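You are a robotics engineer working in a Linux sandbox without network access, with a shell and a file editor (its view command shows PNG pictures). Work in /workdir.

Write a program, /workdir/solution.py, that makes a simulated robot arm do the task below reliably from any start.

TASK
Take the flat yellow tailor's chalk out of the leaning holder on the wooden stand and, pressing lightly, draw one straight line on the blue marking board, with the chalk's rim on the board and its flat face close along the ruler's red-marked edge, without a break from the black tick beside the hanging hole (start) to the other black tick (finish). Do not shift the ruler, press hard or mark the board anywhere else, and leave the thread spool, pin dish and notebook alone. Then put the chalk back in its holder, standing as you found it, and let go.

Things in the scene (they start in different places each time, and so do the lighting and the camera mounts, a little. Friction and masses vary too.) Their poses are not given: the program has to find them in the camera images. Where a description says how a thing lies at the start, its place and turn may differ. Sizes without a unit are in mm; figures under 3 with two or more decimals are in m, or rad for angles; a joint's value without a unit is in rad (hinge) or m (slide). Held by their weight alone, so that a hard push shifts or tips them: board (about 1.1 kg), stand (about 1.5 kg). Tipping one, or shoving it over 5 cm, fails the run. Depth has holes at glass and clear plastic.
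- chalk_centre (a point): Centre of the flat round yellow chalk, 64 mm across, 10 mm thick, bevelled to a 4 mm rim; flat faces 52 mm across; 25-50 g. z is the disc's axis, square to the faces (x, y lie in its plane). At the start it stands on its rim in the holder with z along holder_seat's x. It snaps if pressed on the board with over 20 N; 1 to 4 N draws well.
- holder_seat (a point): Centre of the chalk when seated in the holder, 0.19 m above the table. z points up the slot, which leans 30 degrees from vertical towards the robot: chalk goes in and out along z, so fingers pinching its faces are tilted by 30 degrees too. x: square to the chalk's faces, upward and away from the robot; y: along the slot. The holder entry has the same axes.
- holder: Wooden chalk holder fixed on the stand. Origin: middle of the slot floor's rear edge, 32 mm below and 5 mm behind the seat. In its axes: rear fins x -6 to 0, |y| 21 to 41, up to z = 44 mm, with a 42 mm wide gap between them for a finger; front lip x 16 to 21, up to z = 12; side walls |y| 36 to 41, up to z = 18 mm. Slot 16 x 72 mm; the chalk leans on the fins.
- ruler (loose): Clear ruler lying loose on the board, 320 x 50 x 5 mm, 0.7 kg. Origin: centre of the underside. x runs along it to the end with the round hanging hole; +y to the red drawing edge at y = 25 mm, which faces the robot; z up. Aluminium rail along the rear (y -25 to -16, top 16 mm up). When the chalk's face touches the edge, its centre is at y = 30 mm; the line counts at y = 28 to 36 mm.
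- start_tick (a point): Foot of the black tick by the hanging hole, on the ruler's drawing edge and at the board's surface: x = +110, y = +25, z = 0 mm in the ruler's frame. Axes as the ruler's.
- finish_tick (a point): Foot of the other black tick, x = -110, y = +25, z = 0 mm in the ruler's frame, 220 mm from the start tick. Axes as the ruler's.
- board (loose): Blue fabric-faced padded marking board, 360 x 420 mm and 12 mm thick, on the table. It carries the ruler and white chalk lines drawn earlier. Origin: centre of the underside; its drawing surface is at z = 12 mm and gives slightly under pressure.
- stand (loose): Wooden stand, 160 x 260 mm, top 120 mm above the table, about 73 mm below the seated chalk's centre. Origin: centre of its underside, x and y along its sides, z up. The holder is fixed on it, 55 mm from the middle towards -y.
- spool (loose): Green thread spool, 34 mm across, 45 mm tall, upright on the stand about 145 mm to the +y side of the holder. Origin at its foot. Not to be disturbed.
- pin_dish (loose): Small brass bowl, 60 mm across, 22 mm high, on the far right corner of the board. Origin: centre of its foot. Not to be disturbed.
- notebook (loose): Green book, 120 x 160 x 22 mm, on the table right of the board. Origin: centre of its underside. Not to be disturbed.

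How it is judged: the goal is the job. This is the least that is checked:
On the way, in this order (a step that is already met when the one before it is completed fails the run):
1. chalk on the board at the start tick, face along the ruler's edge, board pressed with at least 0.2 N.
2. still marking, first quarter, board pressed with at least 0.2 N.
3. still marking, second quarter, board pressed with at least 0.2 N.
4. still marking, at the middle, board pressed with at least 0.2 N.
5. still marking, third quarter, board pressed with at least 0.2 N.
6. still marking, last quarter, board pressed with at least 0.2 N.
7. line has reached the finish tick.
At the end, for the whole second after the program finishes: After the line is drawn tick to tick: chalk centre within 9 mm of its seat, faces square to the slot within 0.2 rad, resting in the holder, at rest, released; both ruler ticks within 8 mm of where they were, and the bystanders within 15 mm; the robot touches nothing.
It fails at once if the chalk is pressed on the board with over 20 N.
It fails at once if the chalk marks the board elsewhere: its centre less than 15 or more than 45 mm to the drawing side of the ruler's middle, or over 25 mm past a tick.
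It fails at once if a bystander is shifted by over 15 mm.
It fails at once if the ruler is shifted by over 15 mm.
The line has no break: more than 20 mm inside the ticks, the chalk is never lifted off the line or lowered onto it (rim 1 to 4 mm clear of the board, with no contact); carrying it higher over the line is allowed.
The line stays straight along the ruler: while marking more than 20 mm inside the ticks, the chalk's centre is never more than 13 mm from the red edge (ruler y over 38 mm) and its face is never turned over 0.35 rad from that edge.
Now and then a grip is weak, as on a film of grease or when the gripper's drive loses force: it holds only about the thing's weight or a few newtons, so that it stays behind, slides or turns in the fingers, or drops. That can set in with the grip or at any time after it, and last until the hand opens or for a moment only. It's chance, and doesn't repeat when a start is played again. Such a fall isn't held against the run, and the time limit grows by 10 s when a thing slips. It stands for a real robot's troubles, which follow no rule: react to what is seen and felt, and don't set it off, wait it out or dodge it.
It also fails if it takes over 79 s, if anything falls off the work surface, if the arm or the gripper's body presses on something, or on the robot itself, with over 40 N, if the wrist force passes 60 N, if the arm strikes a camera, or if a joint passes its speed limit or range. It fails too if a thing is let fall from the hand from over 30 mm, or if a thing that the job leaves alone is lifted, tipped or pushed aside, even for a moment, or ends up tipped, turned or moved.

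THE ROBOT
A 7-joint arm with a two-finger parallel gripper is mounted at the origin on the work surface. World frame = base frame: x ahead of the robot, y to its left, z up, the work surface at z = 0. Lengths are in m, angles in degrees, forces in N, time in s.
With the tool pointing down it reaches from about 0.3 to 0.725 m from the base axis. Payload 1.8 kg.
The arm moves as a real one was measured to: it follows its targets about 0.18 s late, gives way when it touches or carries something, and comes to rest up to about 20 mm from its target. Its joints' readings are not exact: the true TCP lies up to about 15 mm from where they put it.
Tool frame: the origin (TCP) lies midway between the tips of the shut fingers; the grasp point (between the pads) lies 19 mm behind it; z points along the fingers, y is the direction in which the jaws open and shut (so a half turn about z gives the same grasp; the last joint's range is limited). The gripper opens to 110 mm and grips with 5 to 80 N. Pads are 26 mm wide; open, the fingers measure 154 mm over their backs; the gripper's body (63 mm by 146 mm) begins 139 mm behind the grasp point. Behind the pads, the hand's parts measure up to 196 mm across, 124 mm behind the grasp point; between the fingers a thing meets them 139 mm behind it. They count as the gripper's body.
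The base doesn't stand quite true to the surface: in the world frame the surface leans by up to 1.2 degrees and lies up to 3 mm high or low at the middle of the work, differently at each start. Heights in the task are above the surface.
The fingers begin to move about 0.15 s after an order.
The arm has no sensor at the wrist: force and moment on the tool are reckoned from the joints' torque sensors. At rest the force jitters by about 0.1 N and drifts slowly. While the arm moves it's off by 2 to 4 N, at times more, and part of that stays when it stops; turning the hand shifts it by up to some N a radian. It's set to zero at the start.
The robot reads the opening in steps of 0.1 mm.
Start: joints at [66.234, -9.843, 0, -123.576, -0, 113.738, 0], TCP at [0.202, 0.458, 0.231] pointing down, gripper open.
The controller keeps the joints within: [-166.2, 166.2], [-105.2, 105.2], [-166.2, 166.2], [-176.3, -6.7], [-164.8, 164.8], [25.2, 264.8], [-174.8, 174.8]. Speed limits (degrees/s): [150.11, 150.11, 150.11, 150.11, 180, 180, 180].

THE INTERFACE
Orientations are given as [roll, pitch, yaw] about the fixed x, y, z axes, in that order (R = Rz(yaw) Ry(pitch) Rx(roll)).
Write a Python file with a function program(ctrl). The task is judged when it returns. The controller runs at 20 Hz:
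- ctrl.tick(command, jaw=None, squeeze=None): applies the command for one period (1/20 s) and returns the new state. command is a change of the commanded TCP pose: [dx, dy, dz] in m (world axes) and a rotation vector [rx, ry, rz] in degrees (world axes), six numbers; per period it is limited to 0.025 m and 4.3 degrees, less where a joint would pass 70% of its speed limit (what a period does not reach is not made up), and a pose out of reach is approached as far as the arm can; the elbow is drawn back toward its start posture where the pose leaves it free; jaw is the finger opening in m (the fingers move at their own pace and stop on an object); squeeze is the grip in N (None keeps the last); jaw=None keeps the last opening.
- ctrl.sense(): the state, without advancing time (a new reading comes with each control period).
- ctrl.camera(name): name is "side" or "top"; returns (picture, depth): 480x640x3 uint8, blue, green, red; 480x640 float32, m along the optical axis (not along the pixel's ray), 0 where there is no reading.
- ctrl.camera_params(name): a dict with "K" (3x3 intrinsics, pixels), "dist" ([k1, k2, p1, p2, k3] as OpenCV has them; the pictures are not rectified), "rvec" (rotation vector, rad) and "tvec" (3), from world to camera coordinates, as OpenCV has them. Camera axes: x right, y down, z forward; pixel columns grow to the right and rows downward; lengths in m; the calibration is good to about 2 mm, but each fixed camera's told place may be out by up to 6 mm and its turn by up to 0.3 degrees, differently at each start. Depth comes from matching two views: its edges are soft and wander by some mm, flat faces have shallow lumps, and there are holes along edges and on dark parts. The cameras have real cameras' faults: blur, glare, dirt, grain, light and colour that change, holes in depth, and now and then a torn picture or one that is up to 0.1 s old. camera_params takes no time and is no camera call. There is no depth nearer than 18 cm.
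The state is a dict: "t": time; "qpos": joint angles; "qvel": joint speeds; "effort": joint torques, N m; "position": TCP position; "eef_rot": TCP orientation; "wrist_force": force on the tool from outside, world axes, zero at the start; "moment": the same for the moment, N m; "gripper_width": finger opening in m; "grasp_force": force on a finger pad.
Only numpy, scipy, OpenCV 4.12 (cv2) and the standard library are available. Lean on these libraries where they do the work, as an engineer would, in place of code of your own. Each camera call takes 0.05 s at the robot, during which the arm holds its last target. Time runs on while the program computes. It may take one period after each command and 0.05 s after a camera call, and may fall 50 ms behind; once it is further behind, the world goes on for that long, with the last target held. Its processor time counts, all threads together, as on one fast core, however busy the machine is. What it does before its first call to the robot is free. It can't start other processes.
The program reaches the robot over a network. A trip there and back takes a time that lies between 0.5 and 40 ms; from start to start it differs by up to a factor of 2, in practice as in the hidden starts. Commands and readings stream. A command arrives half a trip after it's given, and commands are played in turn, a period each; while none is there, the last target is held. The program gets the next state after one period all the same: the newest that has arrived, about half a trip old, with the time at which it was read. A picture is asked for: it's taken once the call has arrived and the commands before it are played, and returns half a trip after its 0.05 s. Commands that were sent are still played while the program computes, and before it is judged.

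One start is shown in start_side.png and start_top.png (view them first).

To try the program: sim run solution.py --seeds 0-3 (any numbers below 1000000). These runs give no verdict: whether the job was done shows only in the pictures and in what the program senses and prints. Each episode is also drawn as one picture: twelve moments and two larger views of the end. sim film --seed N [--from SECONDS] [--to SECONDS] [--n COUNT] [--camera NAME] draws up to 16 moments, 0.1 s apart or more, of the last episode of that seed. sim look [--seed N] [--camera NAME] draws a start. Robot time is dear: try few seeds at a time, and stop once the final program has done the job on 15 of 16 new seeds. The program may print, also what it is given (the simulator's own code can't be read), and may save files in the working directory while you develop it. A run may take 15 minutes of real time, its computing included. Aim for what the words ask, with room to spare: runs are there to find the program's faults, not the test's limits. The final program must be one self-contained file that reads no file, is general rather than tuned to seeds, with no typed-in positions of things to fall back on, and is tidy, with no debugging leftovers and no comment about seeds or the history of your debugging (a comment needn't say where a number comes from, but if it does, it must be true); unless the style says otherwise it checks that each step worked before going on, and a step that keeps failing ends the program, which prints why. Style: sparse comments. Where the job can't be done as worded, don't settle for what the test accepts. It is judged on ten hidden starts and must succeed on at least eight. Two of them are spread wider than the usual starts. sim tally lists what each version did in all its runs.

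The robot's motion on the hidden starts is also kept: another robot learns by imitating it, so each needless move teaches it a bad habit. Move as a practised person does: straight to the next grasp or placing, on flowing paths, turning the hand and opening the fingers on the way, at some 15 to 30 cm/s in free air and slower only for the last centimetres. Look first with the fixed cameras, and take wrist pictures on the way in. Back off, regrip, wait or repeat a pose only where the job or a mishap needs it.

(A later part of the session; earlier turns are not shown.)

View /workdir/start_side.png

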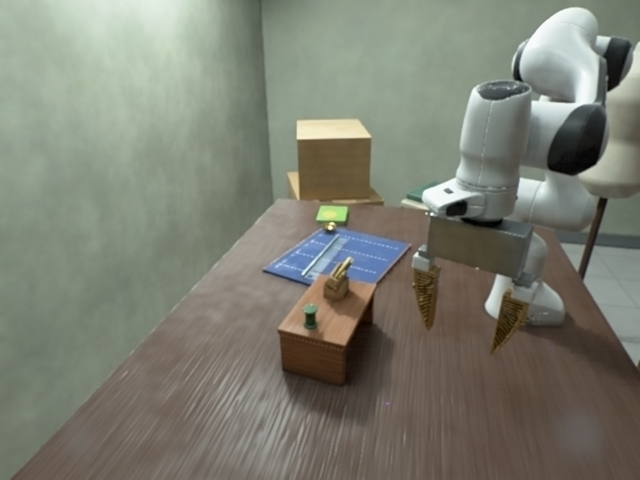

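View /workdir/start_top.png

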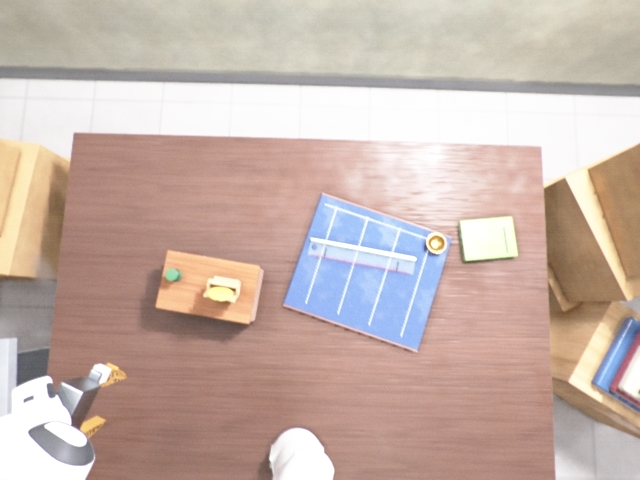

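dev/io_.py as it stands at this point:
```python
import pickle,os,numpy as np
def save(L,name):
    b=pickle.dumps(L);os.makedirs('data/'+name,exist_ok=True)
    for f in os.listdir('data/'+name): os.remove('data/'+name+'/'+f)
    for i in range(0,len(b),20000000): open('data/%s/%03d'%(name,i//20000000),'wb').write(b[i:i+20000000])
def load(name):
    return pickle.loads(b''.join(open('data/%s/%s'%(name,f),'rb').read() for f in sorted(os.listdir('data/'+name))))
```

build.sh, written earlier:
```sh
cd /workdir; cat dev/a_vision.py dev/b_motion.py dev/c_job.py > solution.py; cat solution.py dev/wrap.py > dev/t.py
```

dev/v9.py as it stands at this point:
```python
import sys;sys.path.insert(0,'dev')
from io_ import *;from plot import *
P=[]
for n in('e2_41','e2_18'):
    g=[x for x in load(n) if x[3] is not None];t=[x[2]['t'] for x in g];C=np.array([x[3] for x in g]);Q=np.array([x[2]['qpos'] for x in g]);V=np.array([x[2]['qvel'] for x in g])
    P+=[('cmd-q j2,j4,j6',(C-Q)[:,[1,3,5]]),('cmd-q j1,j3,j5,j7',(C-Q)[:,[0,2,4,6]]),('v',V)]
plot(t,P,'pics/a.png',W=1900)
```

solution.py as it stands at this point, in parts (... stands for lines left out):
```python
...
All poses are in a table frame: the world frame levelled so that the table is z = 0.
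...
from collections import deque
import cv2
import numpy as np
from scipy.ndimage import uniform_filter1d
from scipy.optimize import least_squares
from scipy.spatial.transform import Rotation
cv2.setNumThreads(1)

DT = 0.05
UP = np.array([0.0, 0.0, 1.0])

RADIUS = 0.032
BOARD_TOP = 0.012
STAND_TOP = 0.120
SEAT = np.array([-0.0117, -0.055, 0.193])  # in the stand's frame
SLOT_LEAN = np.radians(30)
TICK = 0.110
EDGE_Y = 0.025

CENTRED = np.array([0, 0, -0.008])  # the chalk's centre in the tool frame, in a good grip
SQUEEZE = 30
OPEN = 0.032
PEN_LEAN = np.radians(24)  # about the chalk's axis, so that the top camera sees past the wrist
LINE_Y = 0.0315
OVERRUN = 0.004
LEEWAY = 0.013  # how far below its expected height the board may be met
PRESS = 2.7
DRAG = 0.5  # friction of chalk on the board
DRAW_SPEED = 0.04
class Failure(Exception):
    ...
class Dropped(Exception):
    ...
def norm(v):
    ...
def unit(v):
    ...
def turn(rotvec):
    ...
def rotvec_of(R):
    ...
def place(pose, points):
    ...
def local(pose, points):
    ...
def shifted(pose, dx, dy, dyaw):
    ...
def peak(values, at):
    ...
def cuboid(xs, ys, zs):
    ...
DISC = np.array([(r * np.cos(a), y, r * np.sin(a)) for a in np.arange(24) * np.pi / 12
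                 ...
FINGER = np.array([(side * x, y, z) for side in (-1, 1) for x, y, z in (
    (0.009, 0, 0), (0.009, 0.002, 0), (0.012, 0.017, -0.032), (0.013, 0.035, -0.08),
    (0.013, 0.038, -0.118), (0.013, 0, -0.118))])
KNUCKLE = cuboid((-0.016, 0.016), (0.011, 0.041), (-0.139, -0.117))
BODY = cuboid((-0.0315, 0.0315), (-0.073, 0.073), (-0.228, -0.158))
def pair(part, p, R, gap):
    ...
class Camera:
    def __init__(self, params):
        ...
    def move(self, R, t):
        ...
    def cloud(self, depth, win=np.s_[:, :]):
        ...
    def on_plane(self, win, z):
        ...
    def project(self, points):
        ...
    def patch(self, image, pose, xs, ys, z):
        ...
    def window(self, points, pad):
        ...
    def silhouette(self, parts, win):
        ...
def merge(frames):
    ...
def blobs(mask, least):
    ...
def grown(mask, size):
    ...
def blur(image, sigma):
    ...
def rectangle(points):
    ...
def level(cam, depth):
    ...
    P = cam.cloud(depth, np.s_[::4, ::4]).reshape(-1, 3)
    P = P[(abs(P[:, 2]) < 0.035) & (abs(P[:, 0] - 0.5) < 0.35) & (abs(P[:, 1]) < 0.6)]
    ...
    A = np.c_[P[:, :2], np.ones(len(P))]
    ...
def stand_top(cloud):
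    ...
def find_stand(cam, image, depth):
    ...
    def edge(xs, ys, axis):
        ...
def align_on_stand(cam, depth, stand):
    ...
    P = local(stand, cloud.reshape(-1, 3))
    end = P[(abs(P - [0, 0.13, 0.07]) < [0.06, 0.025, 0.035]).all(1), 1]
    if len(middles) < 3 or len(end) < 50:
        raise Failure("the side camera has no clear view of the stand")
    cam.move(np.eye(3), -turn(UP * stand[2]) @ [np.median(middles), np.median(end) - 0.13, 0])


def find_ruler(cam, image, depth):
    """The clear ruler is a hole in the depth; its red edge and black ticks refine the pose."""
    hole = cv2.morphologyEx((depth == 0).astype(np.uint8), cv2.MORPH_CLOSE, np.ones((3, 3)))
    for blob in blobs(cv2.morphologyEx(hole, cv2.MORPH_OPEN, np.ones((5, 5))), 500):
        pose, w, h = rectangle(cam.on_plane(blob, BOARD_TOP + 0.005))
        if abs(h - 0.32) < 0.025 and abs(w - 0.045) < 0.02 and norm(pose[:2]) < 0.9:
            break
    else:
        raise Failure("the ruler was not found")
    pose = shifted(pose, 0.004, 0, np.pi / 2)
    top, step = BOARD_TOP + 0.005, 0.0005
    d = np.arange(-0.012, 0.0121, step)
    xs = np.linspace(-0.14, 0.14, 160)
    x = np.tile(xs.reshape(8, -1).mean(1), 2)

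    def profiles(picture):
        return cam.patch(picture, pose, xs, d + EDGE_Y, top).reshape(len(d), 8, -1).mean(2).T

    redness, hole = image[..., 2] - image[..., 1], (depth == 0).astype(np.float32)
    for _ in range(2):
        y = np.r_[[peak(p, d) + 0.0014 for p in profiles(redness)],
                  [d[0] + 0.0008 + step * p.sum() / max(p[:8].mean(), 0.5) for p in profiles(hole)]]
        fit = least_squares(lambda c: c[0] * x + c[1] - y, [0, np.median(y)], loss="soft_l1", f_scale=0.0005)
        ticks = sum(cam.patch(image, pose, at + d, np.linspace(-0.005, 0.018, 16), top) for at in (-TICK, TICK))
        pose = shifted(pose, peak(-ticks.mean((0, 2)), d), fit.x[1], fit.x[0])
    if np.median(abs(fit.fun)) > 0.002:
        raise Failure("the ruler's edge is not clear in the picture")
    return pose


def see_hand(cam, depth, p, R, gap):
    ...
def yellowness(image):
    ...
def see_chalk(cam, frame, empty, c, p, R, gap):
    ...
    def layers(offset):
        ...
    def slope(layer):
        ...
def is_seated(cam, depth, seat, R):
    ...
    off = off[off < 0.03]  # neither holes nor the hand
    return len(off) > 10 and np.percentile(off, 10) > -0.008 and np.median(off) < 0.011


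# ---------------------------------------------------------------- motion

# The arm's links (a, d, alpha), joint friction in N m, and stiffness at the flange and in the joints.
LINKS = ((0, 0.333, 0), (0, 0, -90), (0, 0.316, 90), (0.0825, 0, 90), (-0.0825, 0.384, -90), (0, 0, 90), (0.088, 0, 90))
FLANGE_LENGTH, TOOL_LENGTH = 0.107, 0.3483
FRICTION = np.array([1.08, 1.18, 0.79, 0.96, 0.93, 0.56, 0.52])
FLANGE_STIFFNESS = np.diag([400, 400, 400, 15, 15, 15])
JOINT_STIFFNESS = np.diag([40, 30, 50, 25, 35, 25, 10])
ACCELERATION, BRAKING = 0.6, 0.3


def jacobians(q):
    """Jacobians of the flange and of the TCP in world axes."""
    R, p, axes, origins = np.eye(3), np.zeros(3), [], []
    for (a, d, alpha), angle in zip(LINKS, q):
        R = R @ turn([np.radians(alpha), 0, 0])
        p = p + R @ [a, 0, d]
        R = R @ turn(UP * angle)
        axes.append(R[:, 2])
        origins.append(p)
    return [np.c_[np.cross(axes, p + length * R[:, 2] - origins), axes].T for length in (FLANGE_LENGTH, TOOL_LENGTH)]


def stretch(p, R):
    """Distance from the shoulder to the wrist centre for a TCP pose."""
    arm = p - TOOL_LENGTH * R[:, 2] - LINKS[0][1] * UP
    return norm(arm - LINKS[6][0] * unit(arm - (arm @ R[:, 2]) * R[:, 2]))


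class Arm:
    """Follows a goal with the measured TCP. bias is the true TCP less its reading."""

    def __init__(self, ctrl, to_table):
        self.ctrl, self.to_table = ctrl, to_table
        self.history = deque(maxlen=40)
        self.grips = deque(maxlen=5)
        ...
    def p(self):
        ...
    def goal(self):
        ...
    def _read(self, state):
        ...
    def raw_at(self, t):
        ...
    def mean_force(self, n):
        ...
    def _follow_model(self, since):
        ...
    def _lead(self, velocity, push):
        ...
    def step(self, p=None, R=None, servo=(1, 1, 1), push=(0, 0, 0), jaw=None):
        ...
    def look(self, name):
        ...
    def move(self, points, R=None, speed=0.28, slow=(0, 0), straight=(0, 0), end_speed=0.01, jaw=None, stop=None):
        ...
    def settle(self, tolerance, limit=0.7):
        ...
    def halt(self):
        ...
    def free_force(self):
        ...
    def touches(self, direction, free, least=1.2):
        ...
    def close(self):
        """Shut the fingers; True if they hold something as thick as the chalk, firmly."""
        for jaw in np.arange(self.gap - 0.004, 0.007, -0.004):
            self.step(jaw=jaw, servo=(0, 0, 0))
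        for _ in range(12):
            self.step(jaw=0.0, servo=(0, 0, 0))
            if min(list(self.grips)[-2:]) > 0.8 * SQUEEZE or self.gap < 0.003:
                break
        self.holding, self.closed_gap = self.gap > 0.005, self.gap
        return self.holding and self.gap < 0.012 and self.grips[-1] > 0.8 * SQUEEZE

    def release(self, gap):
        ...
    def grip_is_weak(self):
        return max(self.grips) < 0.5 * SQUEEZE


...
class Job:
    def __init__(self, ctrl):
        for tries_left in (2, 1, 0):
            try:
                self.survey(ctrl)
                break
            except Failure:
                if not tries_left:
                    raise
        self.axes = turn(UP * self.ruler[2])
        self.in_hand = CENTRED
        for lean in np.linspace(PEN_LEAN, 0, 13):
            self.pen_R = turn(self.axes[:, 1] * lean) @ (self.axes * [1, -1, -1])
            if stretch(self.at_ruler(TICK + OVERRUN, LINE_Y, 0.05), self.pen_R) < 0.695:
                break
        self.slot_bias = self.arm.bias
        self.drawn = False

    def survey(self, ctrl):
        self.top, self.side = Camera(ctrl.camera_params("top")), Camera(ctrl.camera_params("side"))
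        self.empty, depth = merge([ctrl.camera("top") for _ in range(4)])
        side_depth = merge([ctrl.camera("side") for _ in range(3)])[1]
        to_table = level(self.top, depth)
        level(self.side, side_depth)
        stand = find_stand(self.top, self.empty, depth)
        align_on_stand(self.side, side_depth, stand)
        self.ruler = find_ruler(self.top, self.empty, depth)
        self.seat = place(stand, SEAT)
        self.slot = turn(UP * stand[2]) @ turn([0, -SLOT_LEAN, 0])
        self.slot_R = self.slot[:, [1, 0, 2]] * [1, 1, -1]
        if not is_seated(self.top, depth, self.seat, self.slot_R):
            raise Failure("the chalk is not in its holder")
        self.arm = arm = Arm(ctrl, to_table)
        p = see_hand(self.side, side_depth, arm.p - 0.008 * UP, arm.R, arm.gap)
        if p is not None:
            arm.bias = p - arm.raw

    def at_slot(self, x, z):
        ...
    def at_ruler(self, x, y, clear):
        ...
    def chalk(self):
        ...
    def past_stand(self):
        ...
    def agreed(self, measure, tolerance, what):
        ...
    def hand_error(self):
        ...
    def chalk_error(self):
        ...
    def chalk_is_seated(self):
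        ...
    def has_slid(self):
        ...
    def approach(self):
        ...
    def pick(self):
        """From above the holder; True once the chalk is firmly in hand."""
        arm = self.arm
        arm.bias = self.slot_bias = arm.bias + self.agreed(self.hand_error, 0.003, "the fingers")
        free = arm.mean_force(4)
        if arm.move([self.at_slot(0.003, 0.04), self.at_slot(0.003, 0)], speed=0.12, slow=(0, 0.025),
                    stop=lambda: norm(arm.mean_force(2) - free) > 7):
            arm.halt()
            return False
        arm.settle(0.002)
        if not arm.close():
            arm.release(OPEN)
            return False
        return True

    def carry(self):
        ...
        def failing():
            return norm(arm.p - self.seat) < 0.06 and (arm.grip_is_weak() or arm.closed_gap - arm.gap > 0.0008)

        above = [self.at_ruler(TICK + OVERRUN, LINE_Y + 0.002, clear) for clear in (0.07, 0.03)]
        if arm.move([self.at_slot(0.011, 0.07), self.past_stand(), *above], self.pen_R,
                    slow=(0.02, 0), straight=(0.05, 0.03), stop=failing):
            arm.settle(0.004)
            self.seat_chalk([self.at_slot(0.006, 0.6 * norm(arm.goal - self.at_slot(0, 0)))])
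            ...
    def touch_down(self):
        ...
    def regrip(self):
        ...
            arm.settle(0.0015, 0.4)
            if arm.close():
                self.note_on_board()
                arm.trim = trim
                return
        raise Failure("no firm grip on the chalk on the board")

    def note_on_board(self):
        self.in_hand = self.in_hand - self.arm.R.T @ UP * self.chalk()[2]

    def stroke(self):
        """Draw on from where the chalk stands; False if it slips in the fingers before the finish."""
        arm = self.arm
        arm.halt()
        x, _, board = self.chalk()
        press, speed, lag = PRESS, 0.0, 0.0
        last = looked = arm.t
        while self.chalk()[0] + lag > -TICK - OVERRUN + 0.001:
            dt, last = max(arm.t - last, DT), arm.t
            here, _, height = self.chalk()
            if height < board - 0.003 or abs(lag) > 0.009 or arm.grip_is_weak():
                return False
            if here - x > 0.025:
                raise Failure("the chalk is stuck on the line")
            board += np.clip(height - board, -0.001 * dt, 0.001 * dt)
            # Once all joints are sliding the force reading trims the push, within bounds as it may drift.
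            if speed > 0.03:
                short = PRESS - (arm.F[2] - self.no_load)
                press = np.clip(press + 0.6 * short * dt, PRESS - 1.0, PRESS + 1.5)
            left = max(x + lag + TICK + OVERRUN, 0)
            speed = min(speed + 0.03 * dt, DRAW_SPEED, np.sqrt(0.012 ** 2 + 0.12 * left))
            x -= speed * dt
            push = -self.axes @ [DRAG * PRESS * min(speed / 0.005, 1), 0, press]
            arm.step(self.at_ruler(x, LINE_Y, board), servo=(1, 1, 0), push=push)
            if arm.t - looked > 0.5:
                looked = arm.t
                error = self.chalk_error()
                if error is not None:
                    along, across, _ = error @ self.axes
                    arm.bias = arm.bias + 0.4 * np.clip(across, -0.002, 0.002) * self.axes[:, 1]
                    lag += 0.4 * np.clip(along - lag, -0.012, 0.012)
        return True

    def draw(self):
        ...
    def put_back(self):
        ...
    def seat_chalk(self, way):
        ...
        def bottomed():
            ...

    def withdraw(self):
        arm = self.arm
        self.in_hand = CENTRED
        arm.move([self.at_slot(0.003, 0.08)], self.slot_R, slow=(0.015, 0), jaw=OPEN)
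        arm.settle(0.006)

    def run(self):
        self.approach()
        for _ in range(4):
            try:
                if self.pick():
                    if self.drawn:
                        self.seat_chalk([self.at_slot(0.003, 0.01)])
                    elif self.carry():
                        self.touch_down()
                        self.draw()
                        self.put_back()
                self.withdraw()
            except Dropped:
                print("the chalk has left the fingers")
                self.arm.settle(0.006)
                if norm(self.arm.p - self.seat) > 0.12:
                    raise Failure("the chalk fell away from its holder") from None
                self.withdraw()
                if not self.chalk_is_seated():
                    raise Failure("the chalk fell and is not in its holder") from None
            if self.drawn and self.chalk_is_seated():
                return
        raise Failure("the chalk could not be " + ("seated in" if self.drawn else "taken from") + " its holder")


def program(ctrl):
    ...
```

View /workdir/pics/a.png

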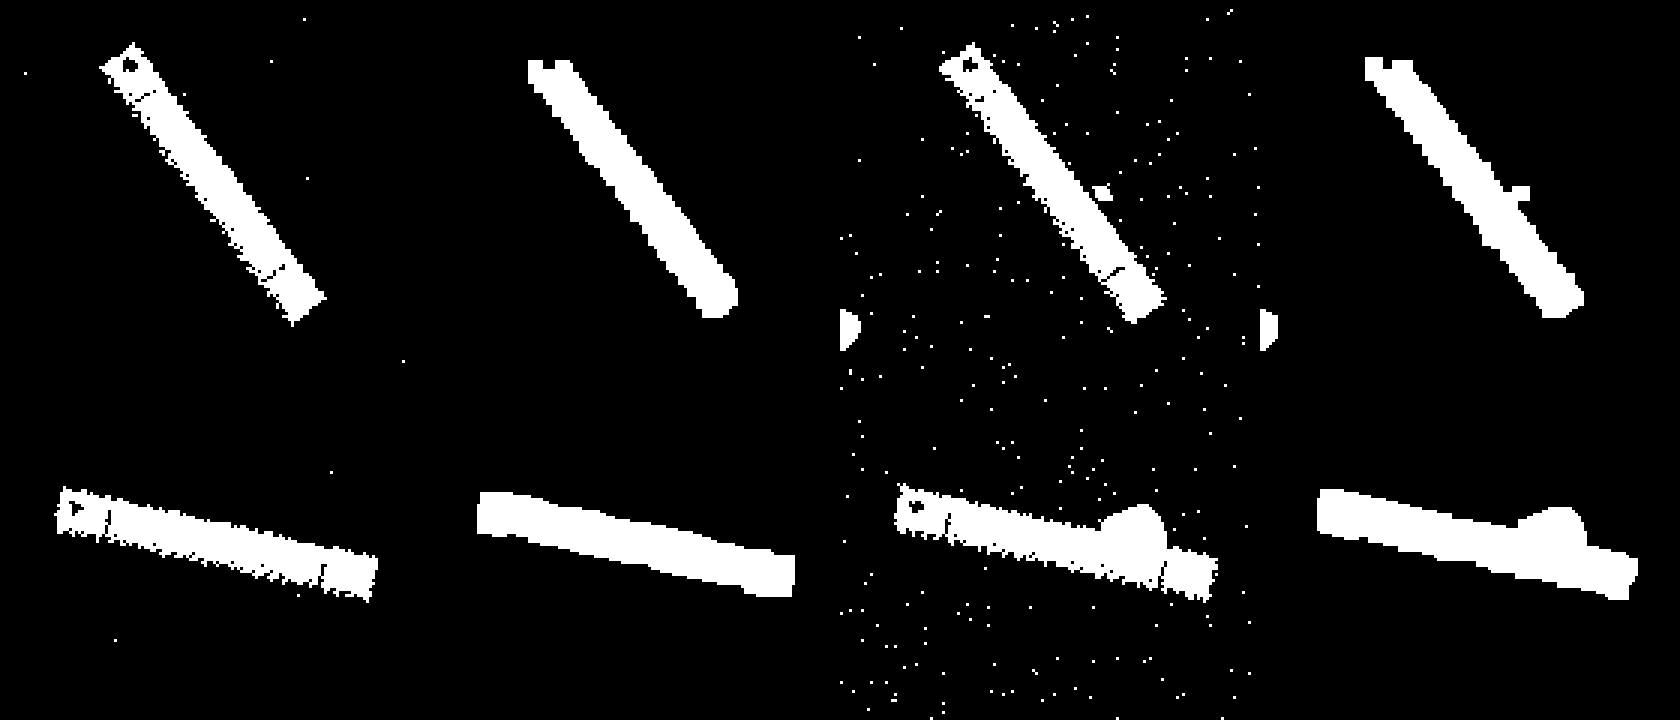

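```bash
cd /workdir; python3 - <<'E'
s=open('dev/a_vision.py').read()
a=s.index("def find_ruler");b=s.index("    top, step = BOARD_TOP")
s=s[:a]+'''def densest(values, width):
    """Middle of the window of that width which holds the most values, and their number."""
    values = np.sort(values)
    counts = np.searchsorted(values, values + width) - np.arange(len(values))
    i = counts.argmax()
    return (values[i] + values[i + counts[i] - 1]) / 2, counts[i]


def ruler_hole(cam, depth):
    """Rough pose of the hole that the clear ruler leaves in the depth; other holes may touch it."""
    hole = cv2.morphologyEx((depth == 0).astype(np.uint8), cv2.MORPH_CLOSE, np.ones((3, 3)))
    for blob in blobs(cv2.morphologyEx(hole, cv2.MORPH_OPEN, np.ones((3, 3))), 600):
        P = cam.on_plane(blob, RULER_TOP)
        if norm(P.mean(0)) > 0.9:
            continue
        yaw = max(np.radians(np.arange(0, 180)), key=lambda a: densest(P @ [-np.sin(a), np.cos(a), 0], 0.041)[1])
        Q = local((0, 0, yaw), P)
        y = densest(Q[:, 1], 0.043)[0]
        strip = Q[abs(Q[:, 1] - y) < 0.022, 0]
        x, count = densest(strip, 0.32)
        area = count * ((cam.centre[2] - RULER_TOP) / cam.K[0, 0]) ** 2
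        if area > 0.75 * 0.32 * 0.041 and np.ptp(strip) > 0.29 and count > 0.5 * len(P):
            return shifted((0, 0, yaw), x, y - 0.004, 0)
    raise Failure("the ruler was not found")


def find_ruler(cam, image, depth):
    """Refine the pose on the red edge, the hole's border there and the black ticks."""
    pose = ruler_hole(cam, depth)
'''+s[b:]
s=s.replace("    top, step = BOARD_TOP + 0.005, 0.0005\n","    step = 0.0005\n").replace("d + EDGE_Y, top)","d + EDGE_Y, RULER_TOP)").replace("""        ticks = sum(cam.patch(image, pose, at + d, np.linspace(-0.005, 0.018, 16), top) for at in (-TICK, TICK))
""","""        ticks = sum(cam.patch(image, pose, at + d, np.linspace(-0.005, 0.018, 16), RULER_TOP)
                    for at in (-TICK, TICK))
""").replace("STAND_TOP = 0.120","RULER_TOP = 0.017\nSTAND_TOP = 0.120")
open('dev/a_vision.py','w').write(s)
s=open('dev/b_motion.py').read()
s=s.replace("max(self.grips) < 0.5 * SQUEEZE","max(self.grips) < FIRM").replace("> 0.8 * SQUEEZE","> FIRM")
s=s.replace("LINKS = ((0, 0.333, 0), (0, 0, -90), (0, 0.316, 90), (0.0825, 0, 90), (-0.0825","LINKS = ((0, 0.333, 0), (0, 0, -90), (0, 0.316, 90), (0.0825, 0, 90),\n         (-0.0825")
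open('dev/b_motion.py','w').write(s)
s=open('dev/a_vision.py').read()
open('dev/a_vision.py','w').write(s.replace("SQUEEZE = 30\n","SQUEEZE = 30\nFIRM = 0.85 * SQUEEZE\n"))
s=open('dev/c_job.py').read()
s=s.replace("< 0.695","< 0.703")
s=s.replace('''            # Once all joints are sliding the force reading trims the push, within bounds as it may drift.
            if speed > 0.03:
                short = PRESS - (arm.F[2] - self.no_load)
                press = np.clip(press + 0.6 * short * dt, PRESS - 1.0, PRESS + 1.5)
''','''            # The force reading trims the push, within bounds as it may drift; downward only once all joints slide.
            short = PRESS - (arm.F[2] - self.no_load)
            if speed > 0.03 or short > 0:
                press = np.clip(press + 0.7 * short * dt, PRESS - 1.0, PRESS + 1.5)
''')
s=s.replace("        last = looked = arm.t\n","        last = looked = arm.t\n        lags = [0.0, 0.0]\n").replace("or abs(lag) > 0.009 or","or np.abs(lags[-2:]).min() > 0.009 or").replace("                    lag += 0.4 * np.clip(along - lag, -0.012, 0.012)\n","                    lags.append(along)\n                    lag = np.median(lags[-7:])\n")
s=s.replace('''        """From above the holder; True once the chalk is firmly in hand."""
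        arm = self.arm
        arm.bias = self.slot_bias = arm.bias + self.agreed(self.hand_error, 0.003, "the fingers")
        free = arm.mean_force(4)
        if arm.move([self.at_slot(0.003, 0.04), self.at_slot(0.003, 0)], speed=0.12, slow=(0, 0.025),
                    stop=lambda: norm(arm.mean_force(2) - free) > 7):
''','''        """From above the holder or from around the chalk; True once it is firmly in hand."""
        arm = self.arm
        way = [self.at_slot(0.003, 0)]
        if norm(arm.p - self.seat) > 0.04:
            arm.bias = self.slot_bias = arm.bias + self.agreed(self.hand_error, 0.003, "the fingers")
            way.insert(0, self.at_slot(0.003, 0.04))
        free = arm.mean_force(2)
        if arm.move(way, speed=0.12, slow=(0, 0.025), stop=lambda: norm(arm.mean_force(2) - free) > 7):
''')
s=s.replace('''            arm.settle(0.004)
            self.seat_chalk(''','''            print("the grip is failing: taking a fresh one in the holder")
            arm.settle(0.004)
            self.seat_chalk(''')
s=s.replace('''                    elif self.carry():
                        self.touch_down()
''','''                    elif not self.carry():
                        continue
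                    else:
                        self.touch_down()
''')
open('dev/c_job.py','w').write(s)
E
sh dev/build.sh; python3 - <<'E'
import sys,os;sys.path[:0]=['dev','.']
from io_ import *;import cv2,solution as S,time
bad=0;o=[]
for n in sorted(os.listdir('data')):
    if n[0]!='r':continue
    L=load(n);cam=S.Camera(L['top_p']);im,de=S.merge([p[1] for p in L['pics'][:4]]);S.level(cam,de);rp=[x[4] for x in L['notes'] if x[0]=='find_ruler'][0]
    for k,(im,de) in enumerate([(im,de),S.merge(L['end']['top']),S.merge([L['pics'][1][1]])]):
        try: r=S.find_ruler(cam,im,de);o.append((r-rp)*[1e3,1e3,110])
        except Exception as e: print(n,k,e)
print(len(o),np.abs(o).max(0),np.std(o,0))
E
cat solution.py > dev/t2.py; cat >> dev/t2.py <<'E'
def program(ctrl):
    j=Job(ctrl);j.approach();j.pick();j.carry();a=j.arm;T=[]
    for x,y,d in((.52,-.1,-75),(.62,-.05,-70),(.70,-.1,-70),(.72,.0,-45),(.62,-.2,-65),(.45,-.15,-70),(.36,-.1,-20),(.40,-.05,35),(.55,-.02,40),(.55,.02,-60)):
        yaw=np.radians(90+d);j.axes=turn(UP*yaw);j.ruler=shifted((x,y,yaw),-.114,-.032,0)
        for lean in np.linspace(PEN_LEAN,0,13):
            j.pen_R=turn(j.axes[:,1]*lean)@(j.axes*[1,-1,-1])
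            if stretch(j.at_ruler(.114,LINE_Y,.05),j.pen_R)<.703:break
        a.move([j.at_ruler(.114,.032,.05)],j.pen_R);a.settle(.003);e=[j.chalk_error() for _ in range(2)]
        print(x,y,d,round(np.degrees(lean)),[None if v is None else (v*1e3).round(1).tolist() for v in e],(a.err*1e3).round(1))
        u,v=j.top.project(a.p).astype(int);T.append(cv2.resize(a.look('top')[0][0][v-45:v+45,u-45:u+45],None,fx=4,fy=4,interpolation=2))
    cv2.imwrite('pics/a.png',np.vstack([np.hstack(T[:5]),np.hstack(T[5:])]))
E
sim run dev/t2.py --seeds 12
```

View /workdir/pics/a.png

```text
r5193 1 the ruler was not found
r6556 1 the ruler was not found
100 [2.15429895 1.21758332 1.43721337] [0.43142297 0.24779306 0.20560571]
seed 12: ran (27.94 s, 0.12 s of it while the program computed)
  peaks (forces smoothed over 0.04 s; joint_speed as a share of its limit): {'wrist_N': 1.67, 'joint_speed': 0.47}
  printed:
    0.52 -0.1 -75 24 [[-1.5, 2.3, 0.0], [-1.2, 2.4, 0.0]] [-2.6  1.5 -1. ]
    0.62 -0.05 -70 24 [[-0.2, 2.1, 0.0], [0.0, 2.3, 0.0]] [0.7 0.  2.2]
    0.7 -0.1 -70 12 [[-0.4, 2.5, 0.0], [-0.0, 2.6, 0.0]] [ 1.2  2.4 -1.5]
    0.72 0.0 -45 14 [[-1.4, 1.7, 0.0], [-0.9, 1.8, 0.0]] [ 1.1 -3.2 -0.7]
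    0.62 -0.2 -65 24 [[1.1, 2.9, 0.0], [0.5, 3.2, 0.0]] [-0.5  2.6  0.4]
    0.45 -0.15 -70 24 [[-0.5, 4.0, 0.0], [1.2, 5.3, 0.0]] [ 3.  -1.4  0.1]
    0.36 -0.1 -20 24 [[-4.1, -2.7, 0.0], [-2.7, -0.8, 0.0]] [ 2.9 -0.7 -0.1]
    0.4 -0.05 35 24 [[0.8, -5.0, 0.0], None] [ 3.2 -0.6 -0.6]
    0.55 -0.02 40 24 [[0.2, -1.6, 0.0], [0.1, -1.7, 0.0]] [-2.  -2.2  0.2]
    0.55 0.02 -60 24 [[-1.7, 2.9, 0.0], [-1.3, 2.8, 0.0]] [-2.8 -0.2  0.3]
seed 12 drawn, picture: /workdir/pics/film_117_12.png
1 run
```

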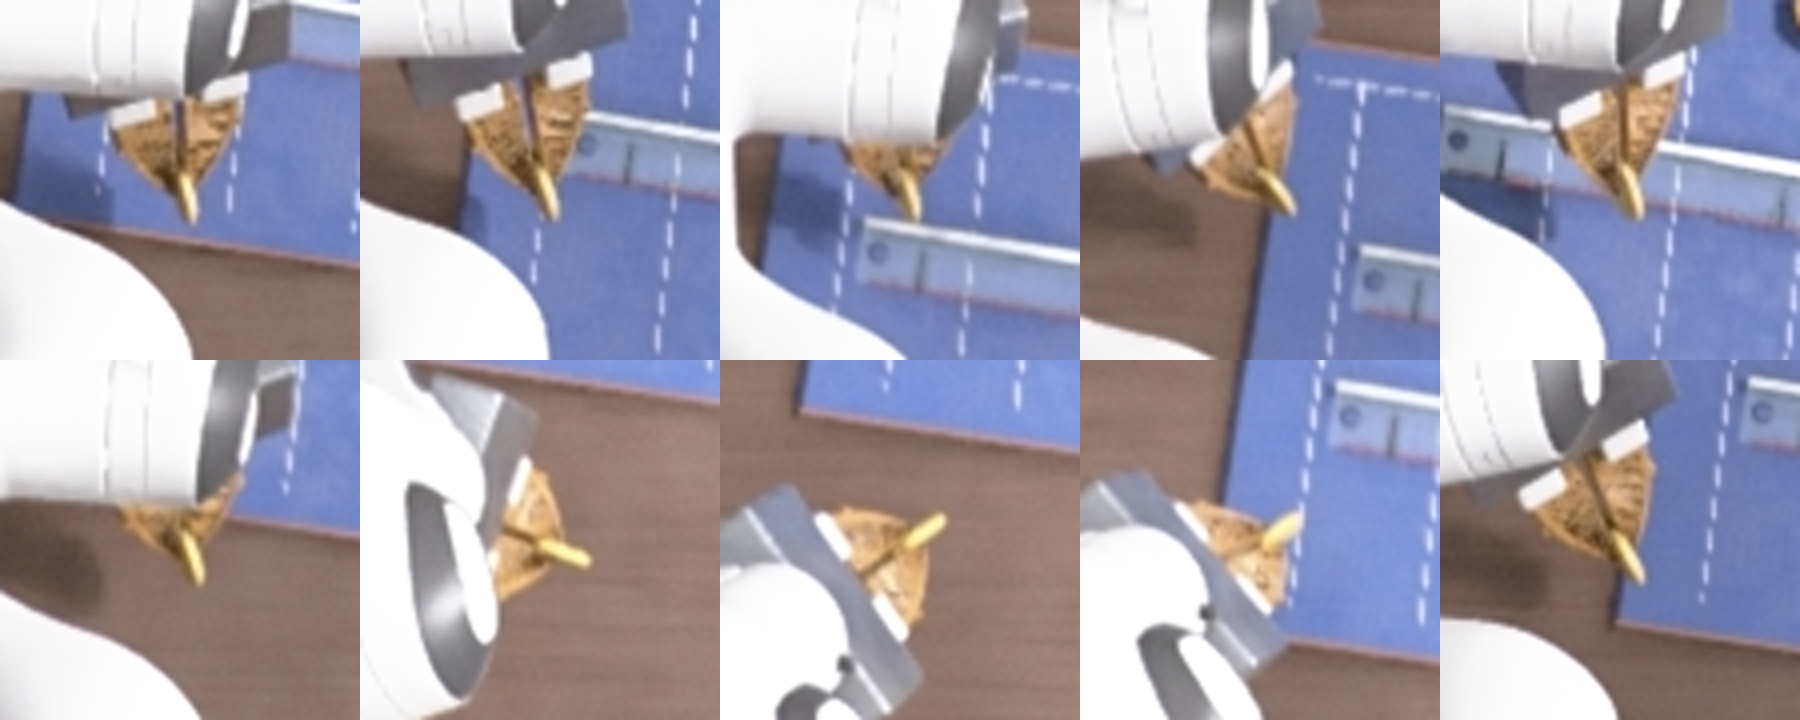

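```bash
cd /workdir; python3 - <<'E'
s=open('dev/c_job.py').read()
a=s.index("    def run(self)");b=s.index("def program")
s=s[:a]+'''    def attempt(self):
        """Take the chalk, draw the line unless that is done, and seat the chalk."""
        if self.pick():
            if self.drawn:
                self.seat_chalk([self.at_slot(0.003, 0.01)])
            elif self.carry():
                self.touch_down()
                self.draw()
                self.put_back()
            else:
                return  # the open fingers are still around the chalk
        self.withdraw()

    def after_drop(self):
        print("the chalk has left the fingers")
        self.arm.settle(0.006)
        if norm(self.arm.p - self.seat) > 0.12:
            raise Failure("the chalk fell away from its holder")
        self.withdraw()
        if not self.chalk_is_seated():
            raise Failure("the chalk fell and is not in its holder")

    def run(self):
        self.approach()
        for _ in range(5):
            try:
                self.attempt()
            except Dropped:
                self.after_drop()
            if self.drawn and self.chalk_is_seated():
                return
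        raise Failure("the chalk could not be " + ("seated in" if self.drawn else "taken from") + " its holder")


'''+s[b:]
s=s.replace("        self.drawn = False\n","        self.no_load, self.drawn = 0.0, False\n",1)
s=s.replace("        for lean in np.linspace","        # Lean less where the arm would have to stretch out straight.\n        for lean in np.linspace")
s=s.replace('''    def note_on_board(self):
''','''    def note_on_board(self):
        """The chalk stands on the board, whatever the hand's height: that fixes its place in the fingers."""
''')
s=s.replace("PRESS - (arm.F[2] - self.no_load)","PRESS - (arm.F[2] - self.no_load)").replace("# The force reading trims the push, within bounds as it may drift; downward only once all joints slide.","# The force reading may drift, so it trims the push within bounds, and eases it only at speed.")
open('dev/c_job.py','w').write(s)
s=open('dev/b_motion.py').read()
s=s.replace('''    return [np.c_[np.cross(axes, p + length * R[:, 2] - origins), axes].T for length in''','''    return [np.c_[np.cross(axes, p + length * R[:, 2] - origins), axes].T
            for length in''').replace('''"""Follows a goal with the measured TCP. bias is the true TCP less its reading."""''','''"""Makes the TCP follow a goal. raw is the TCP's reading, raw + bias where the cameras put it."""''')
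open('dev/b_motion.py','w').write(s)
E
sh dev/build.sh; awk 'length>120' solution.py; wc -l solution.py; sed -n 1,75p solution.py
sed -i "s/^CASES=.*/CASES={6709:('carry',.3,99,.0102),6913:('carry',0,99,.0100),3160:('draw',3.,99,.00998)}/" dev/inj.py; cat dev/t.py dev/inj.py > dev/t2.py; sim run dev/t2.py --seeds 1,2,5 > dev/o.txt; python3 dev/summ.py dev/o.txt
```

```text
871 solution.py
"""Take the chalk from its holder, draw a line along the ruler and put the chalk back.

All poses are in a table frame: the world frame levelled so that the table is z = 0.
A flat pose is (x, y, yaw). Lengths are in m, angles in rad.
"""
from collections import deque

import cv2
import numpy as np
from scipy.ndimage import uniform_filter1d
from scipy.optimize import least_squares
from scipy.spatial.transform import Rotation

cv2.setNumThreads(1)

DT = 0.05
UP = np.array([0.0, 0.0, 1.0])

RADIUS = 0.032
BOARD_TOP = 0.012
RULER_TOP = 0.017
STAND_TOP = 0.120
SEAT = np.array([-0.0117, -0.055, 0.193])  # in the stand's frame
SLOT_LEAN = np.radians(30)
TICK = 0.110
EDGE_Y = 0.025

CENTRED = np.array([0, 0, -0.008])  # the chalk's centre in the tool frame, in a good grip
SQUEEZE = 30
FIRM = 0.85 * SQUEEZE
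OPEN = 0.032
PEN_LEAN = np.radians(24)  # about the chalk's axis, so that the top camera sees past the wrist
LINE_Y = 0.0315
OVERRUN = 0.004
LEEWAY = 0.013  # how far below its expected height the board may be met
PRESS = 2.7
DRAG = 0.5  # friction of chalk on the board
DRAW_SPEED = 0.04


class Failure(Exception):
    pass


class Dropped(Exception):
    """The fingers have shut on nothing."""


def norm(v):
    return float(np.linalg.norm(v))


def unit(v):
    return v / norm(v)


def turn(rotvec):
    return cv2.Rodrigues(np.asarray(rotvec, float))[0]


def rotvec_of(R):
    return Rotation.from_matrix(R).as_rotvec()


def place(pose, points):
    return np.asarray(points) @ turn(UP * pose[2]).T + [pose[0], pose[1], 0]


def local(pose, points):
    return (points - np.array([pose[0], pose[1], 0])) @ turn(UP * pose[2])


def shifted(pose, dx, dy, dyaw):
    return np.r_[place(pose, [dx, dy, 0])[:2], pose[2] + dyaw]

seed 1 r6709 T=27.7 W=9.1 js=0.45 y[30.7 32.3] seen[30.6 32.4] 12/12 x[114 -113] al 0.7 F[1.8 4.4] after -1.3 dz[-0.1 0.4] ruler 0.7 weak 30 gap[7.7 9.9] 
      the grip is failing: taking a fresh one in the holder | the grip is failing: taking a fresh one in the holder | early -3.9 lean 24 | done: the line is drawn and the chalk is back in its holder
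seed 2 r6913 T=26.5 W=3.54 js=0.21 y[30.7 32.1] seen[30.2 32.7] 12/12 x[114 -113] al -1.3 F[1.4 4.3] after -1.5 dz[-0.2 0.3] ruler 0.3 weak 43 gap[8.4 8.4] 
      the grip is failing: taking a fresh one in the holder | early -2.5 lean 24 | done: the line is drawn and the chalk is back in its holder
seed 5 r3160 T=24.3 W=3.81 js=0.31 y[30.3 33.3] seen[30.4 32.6] 14/14 x[114 -108] al -4.4 F[-1.4 4.2] after -1.3 dz[-3.6 1.7] ruler 0.6 weak 4 gap[8.3 8.5] 
      early -1.6 lean 24 | the chalk slipped: taking a fresh grip on the board | done: the line is drawn and the chalk is back in its holder
```

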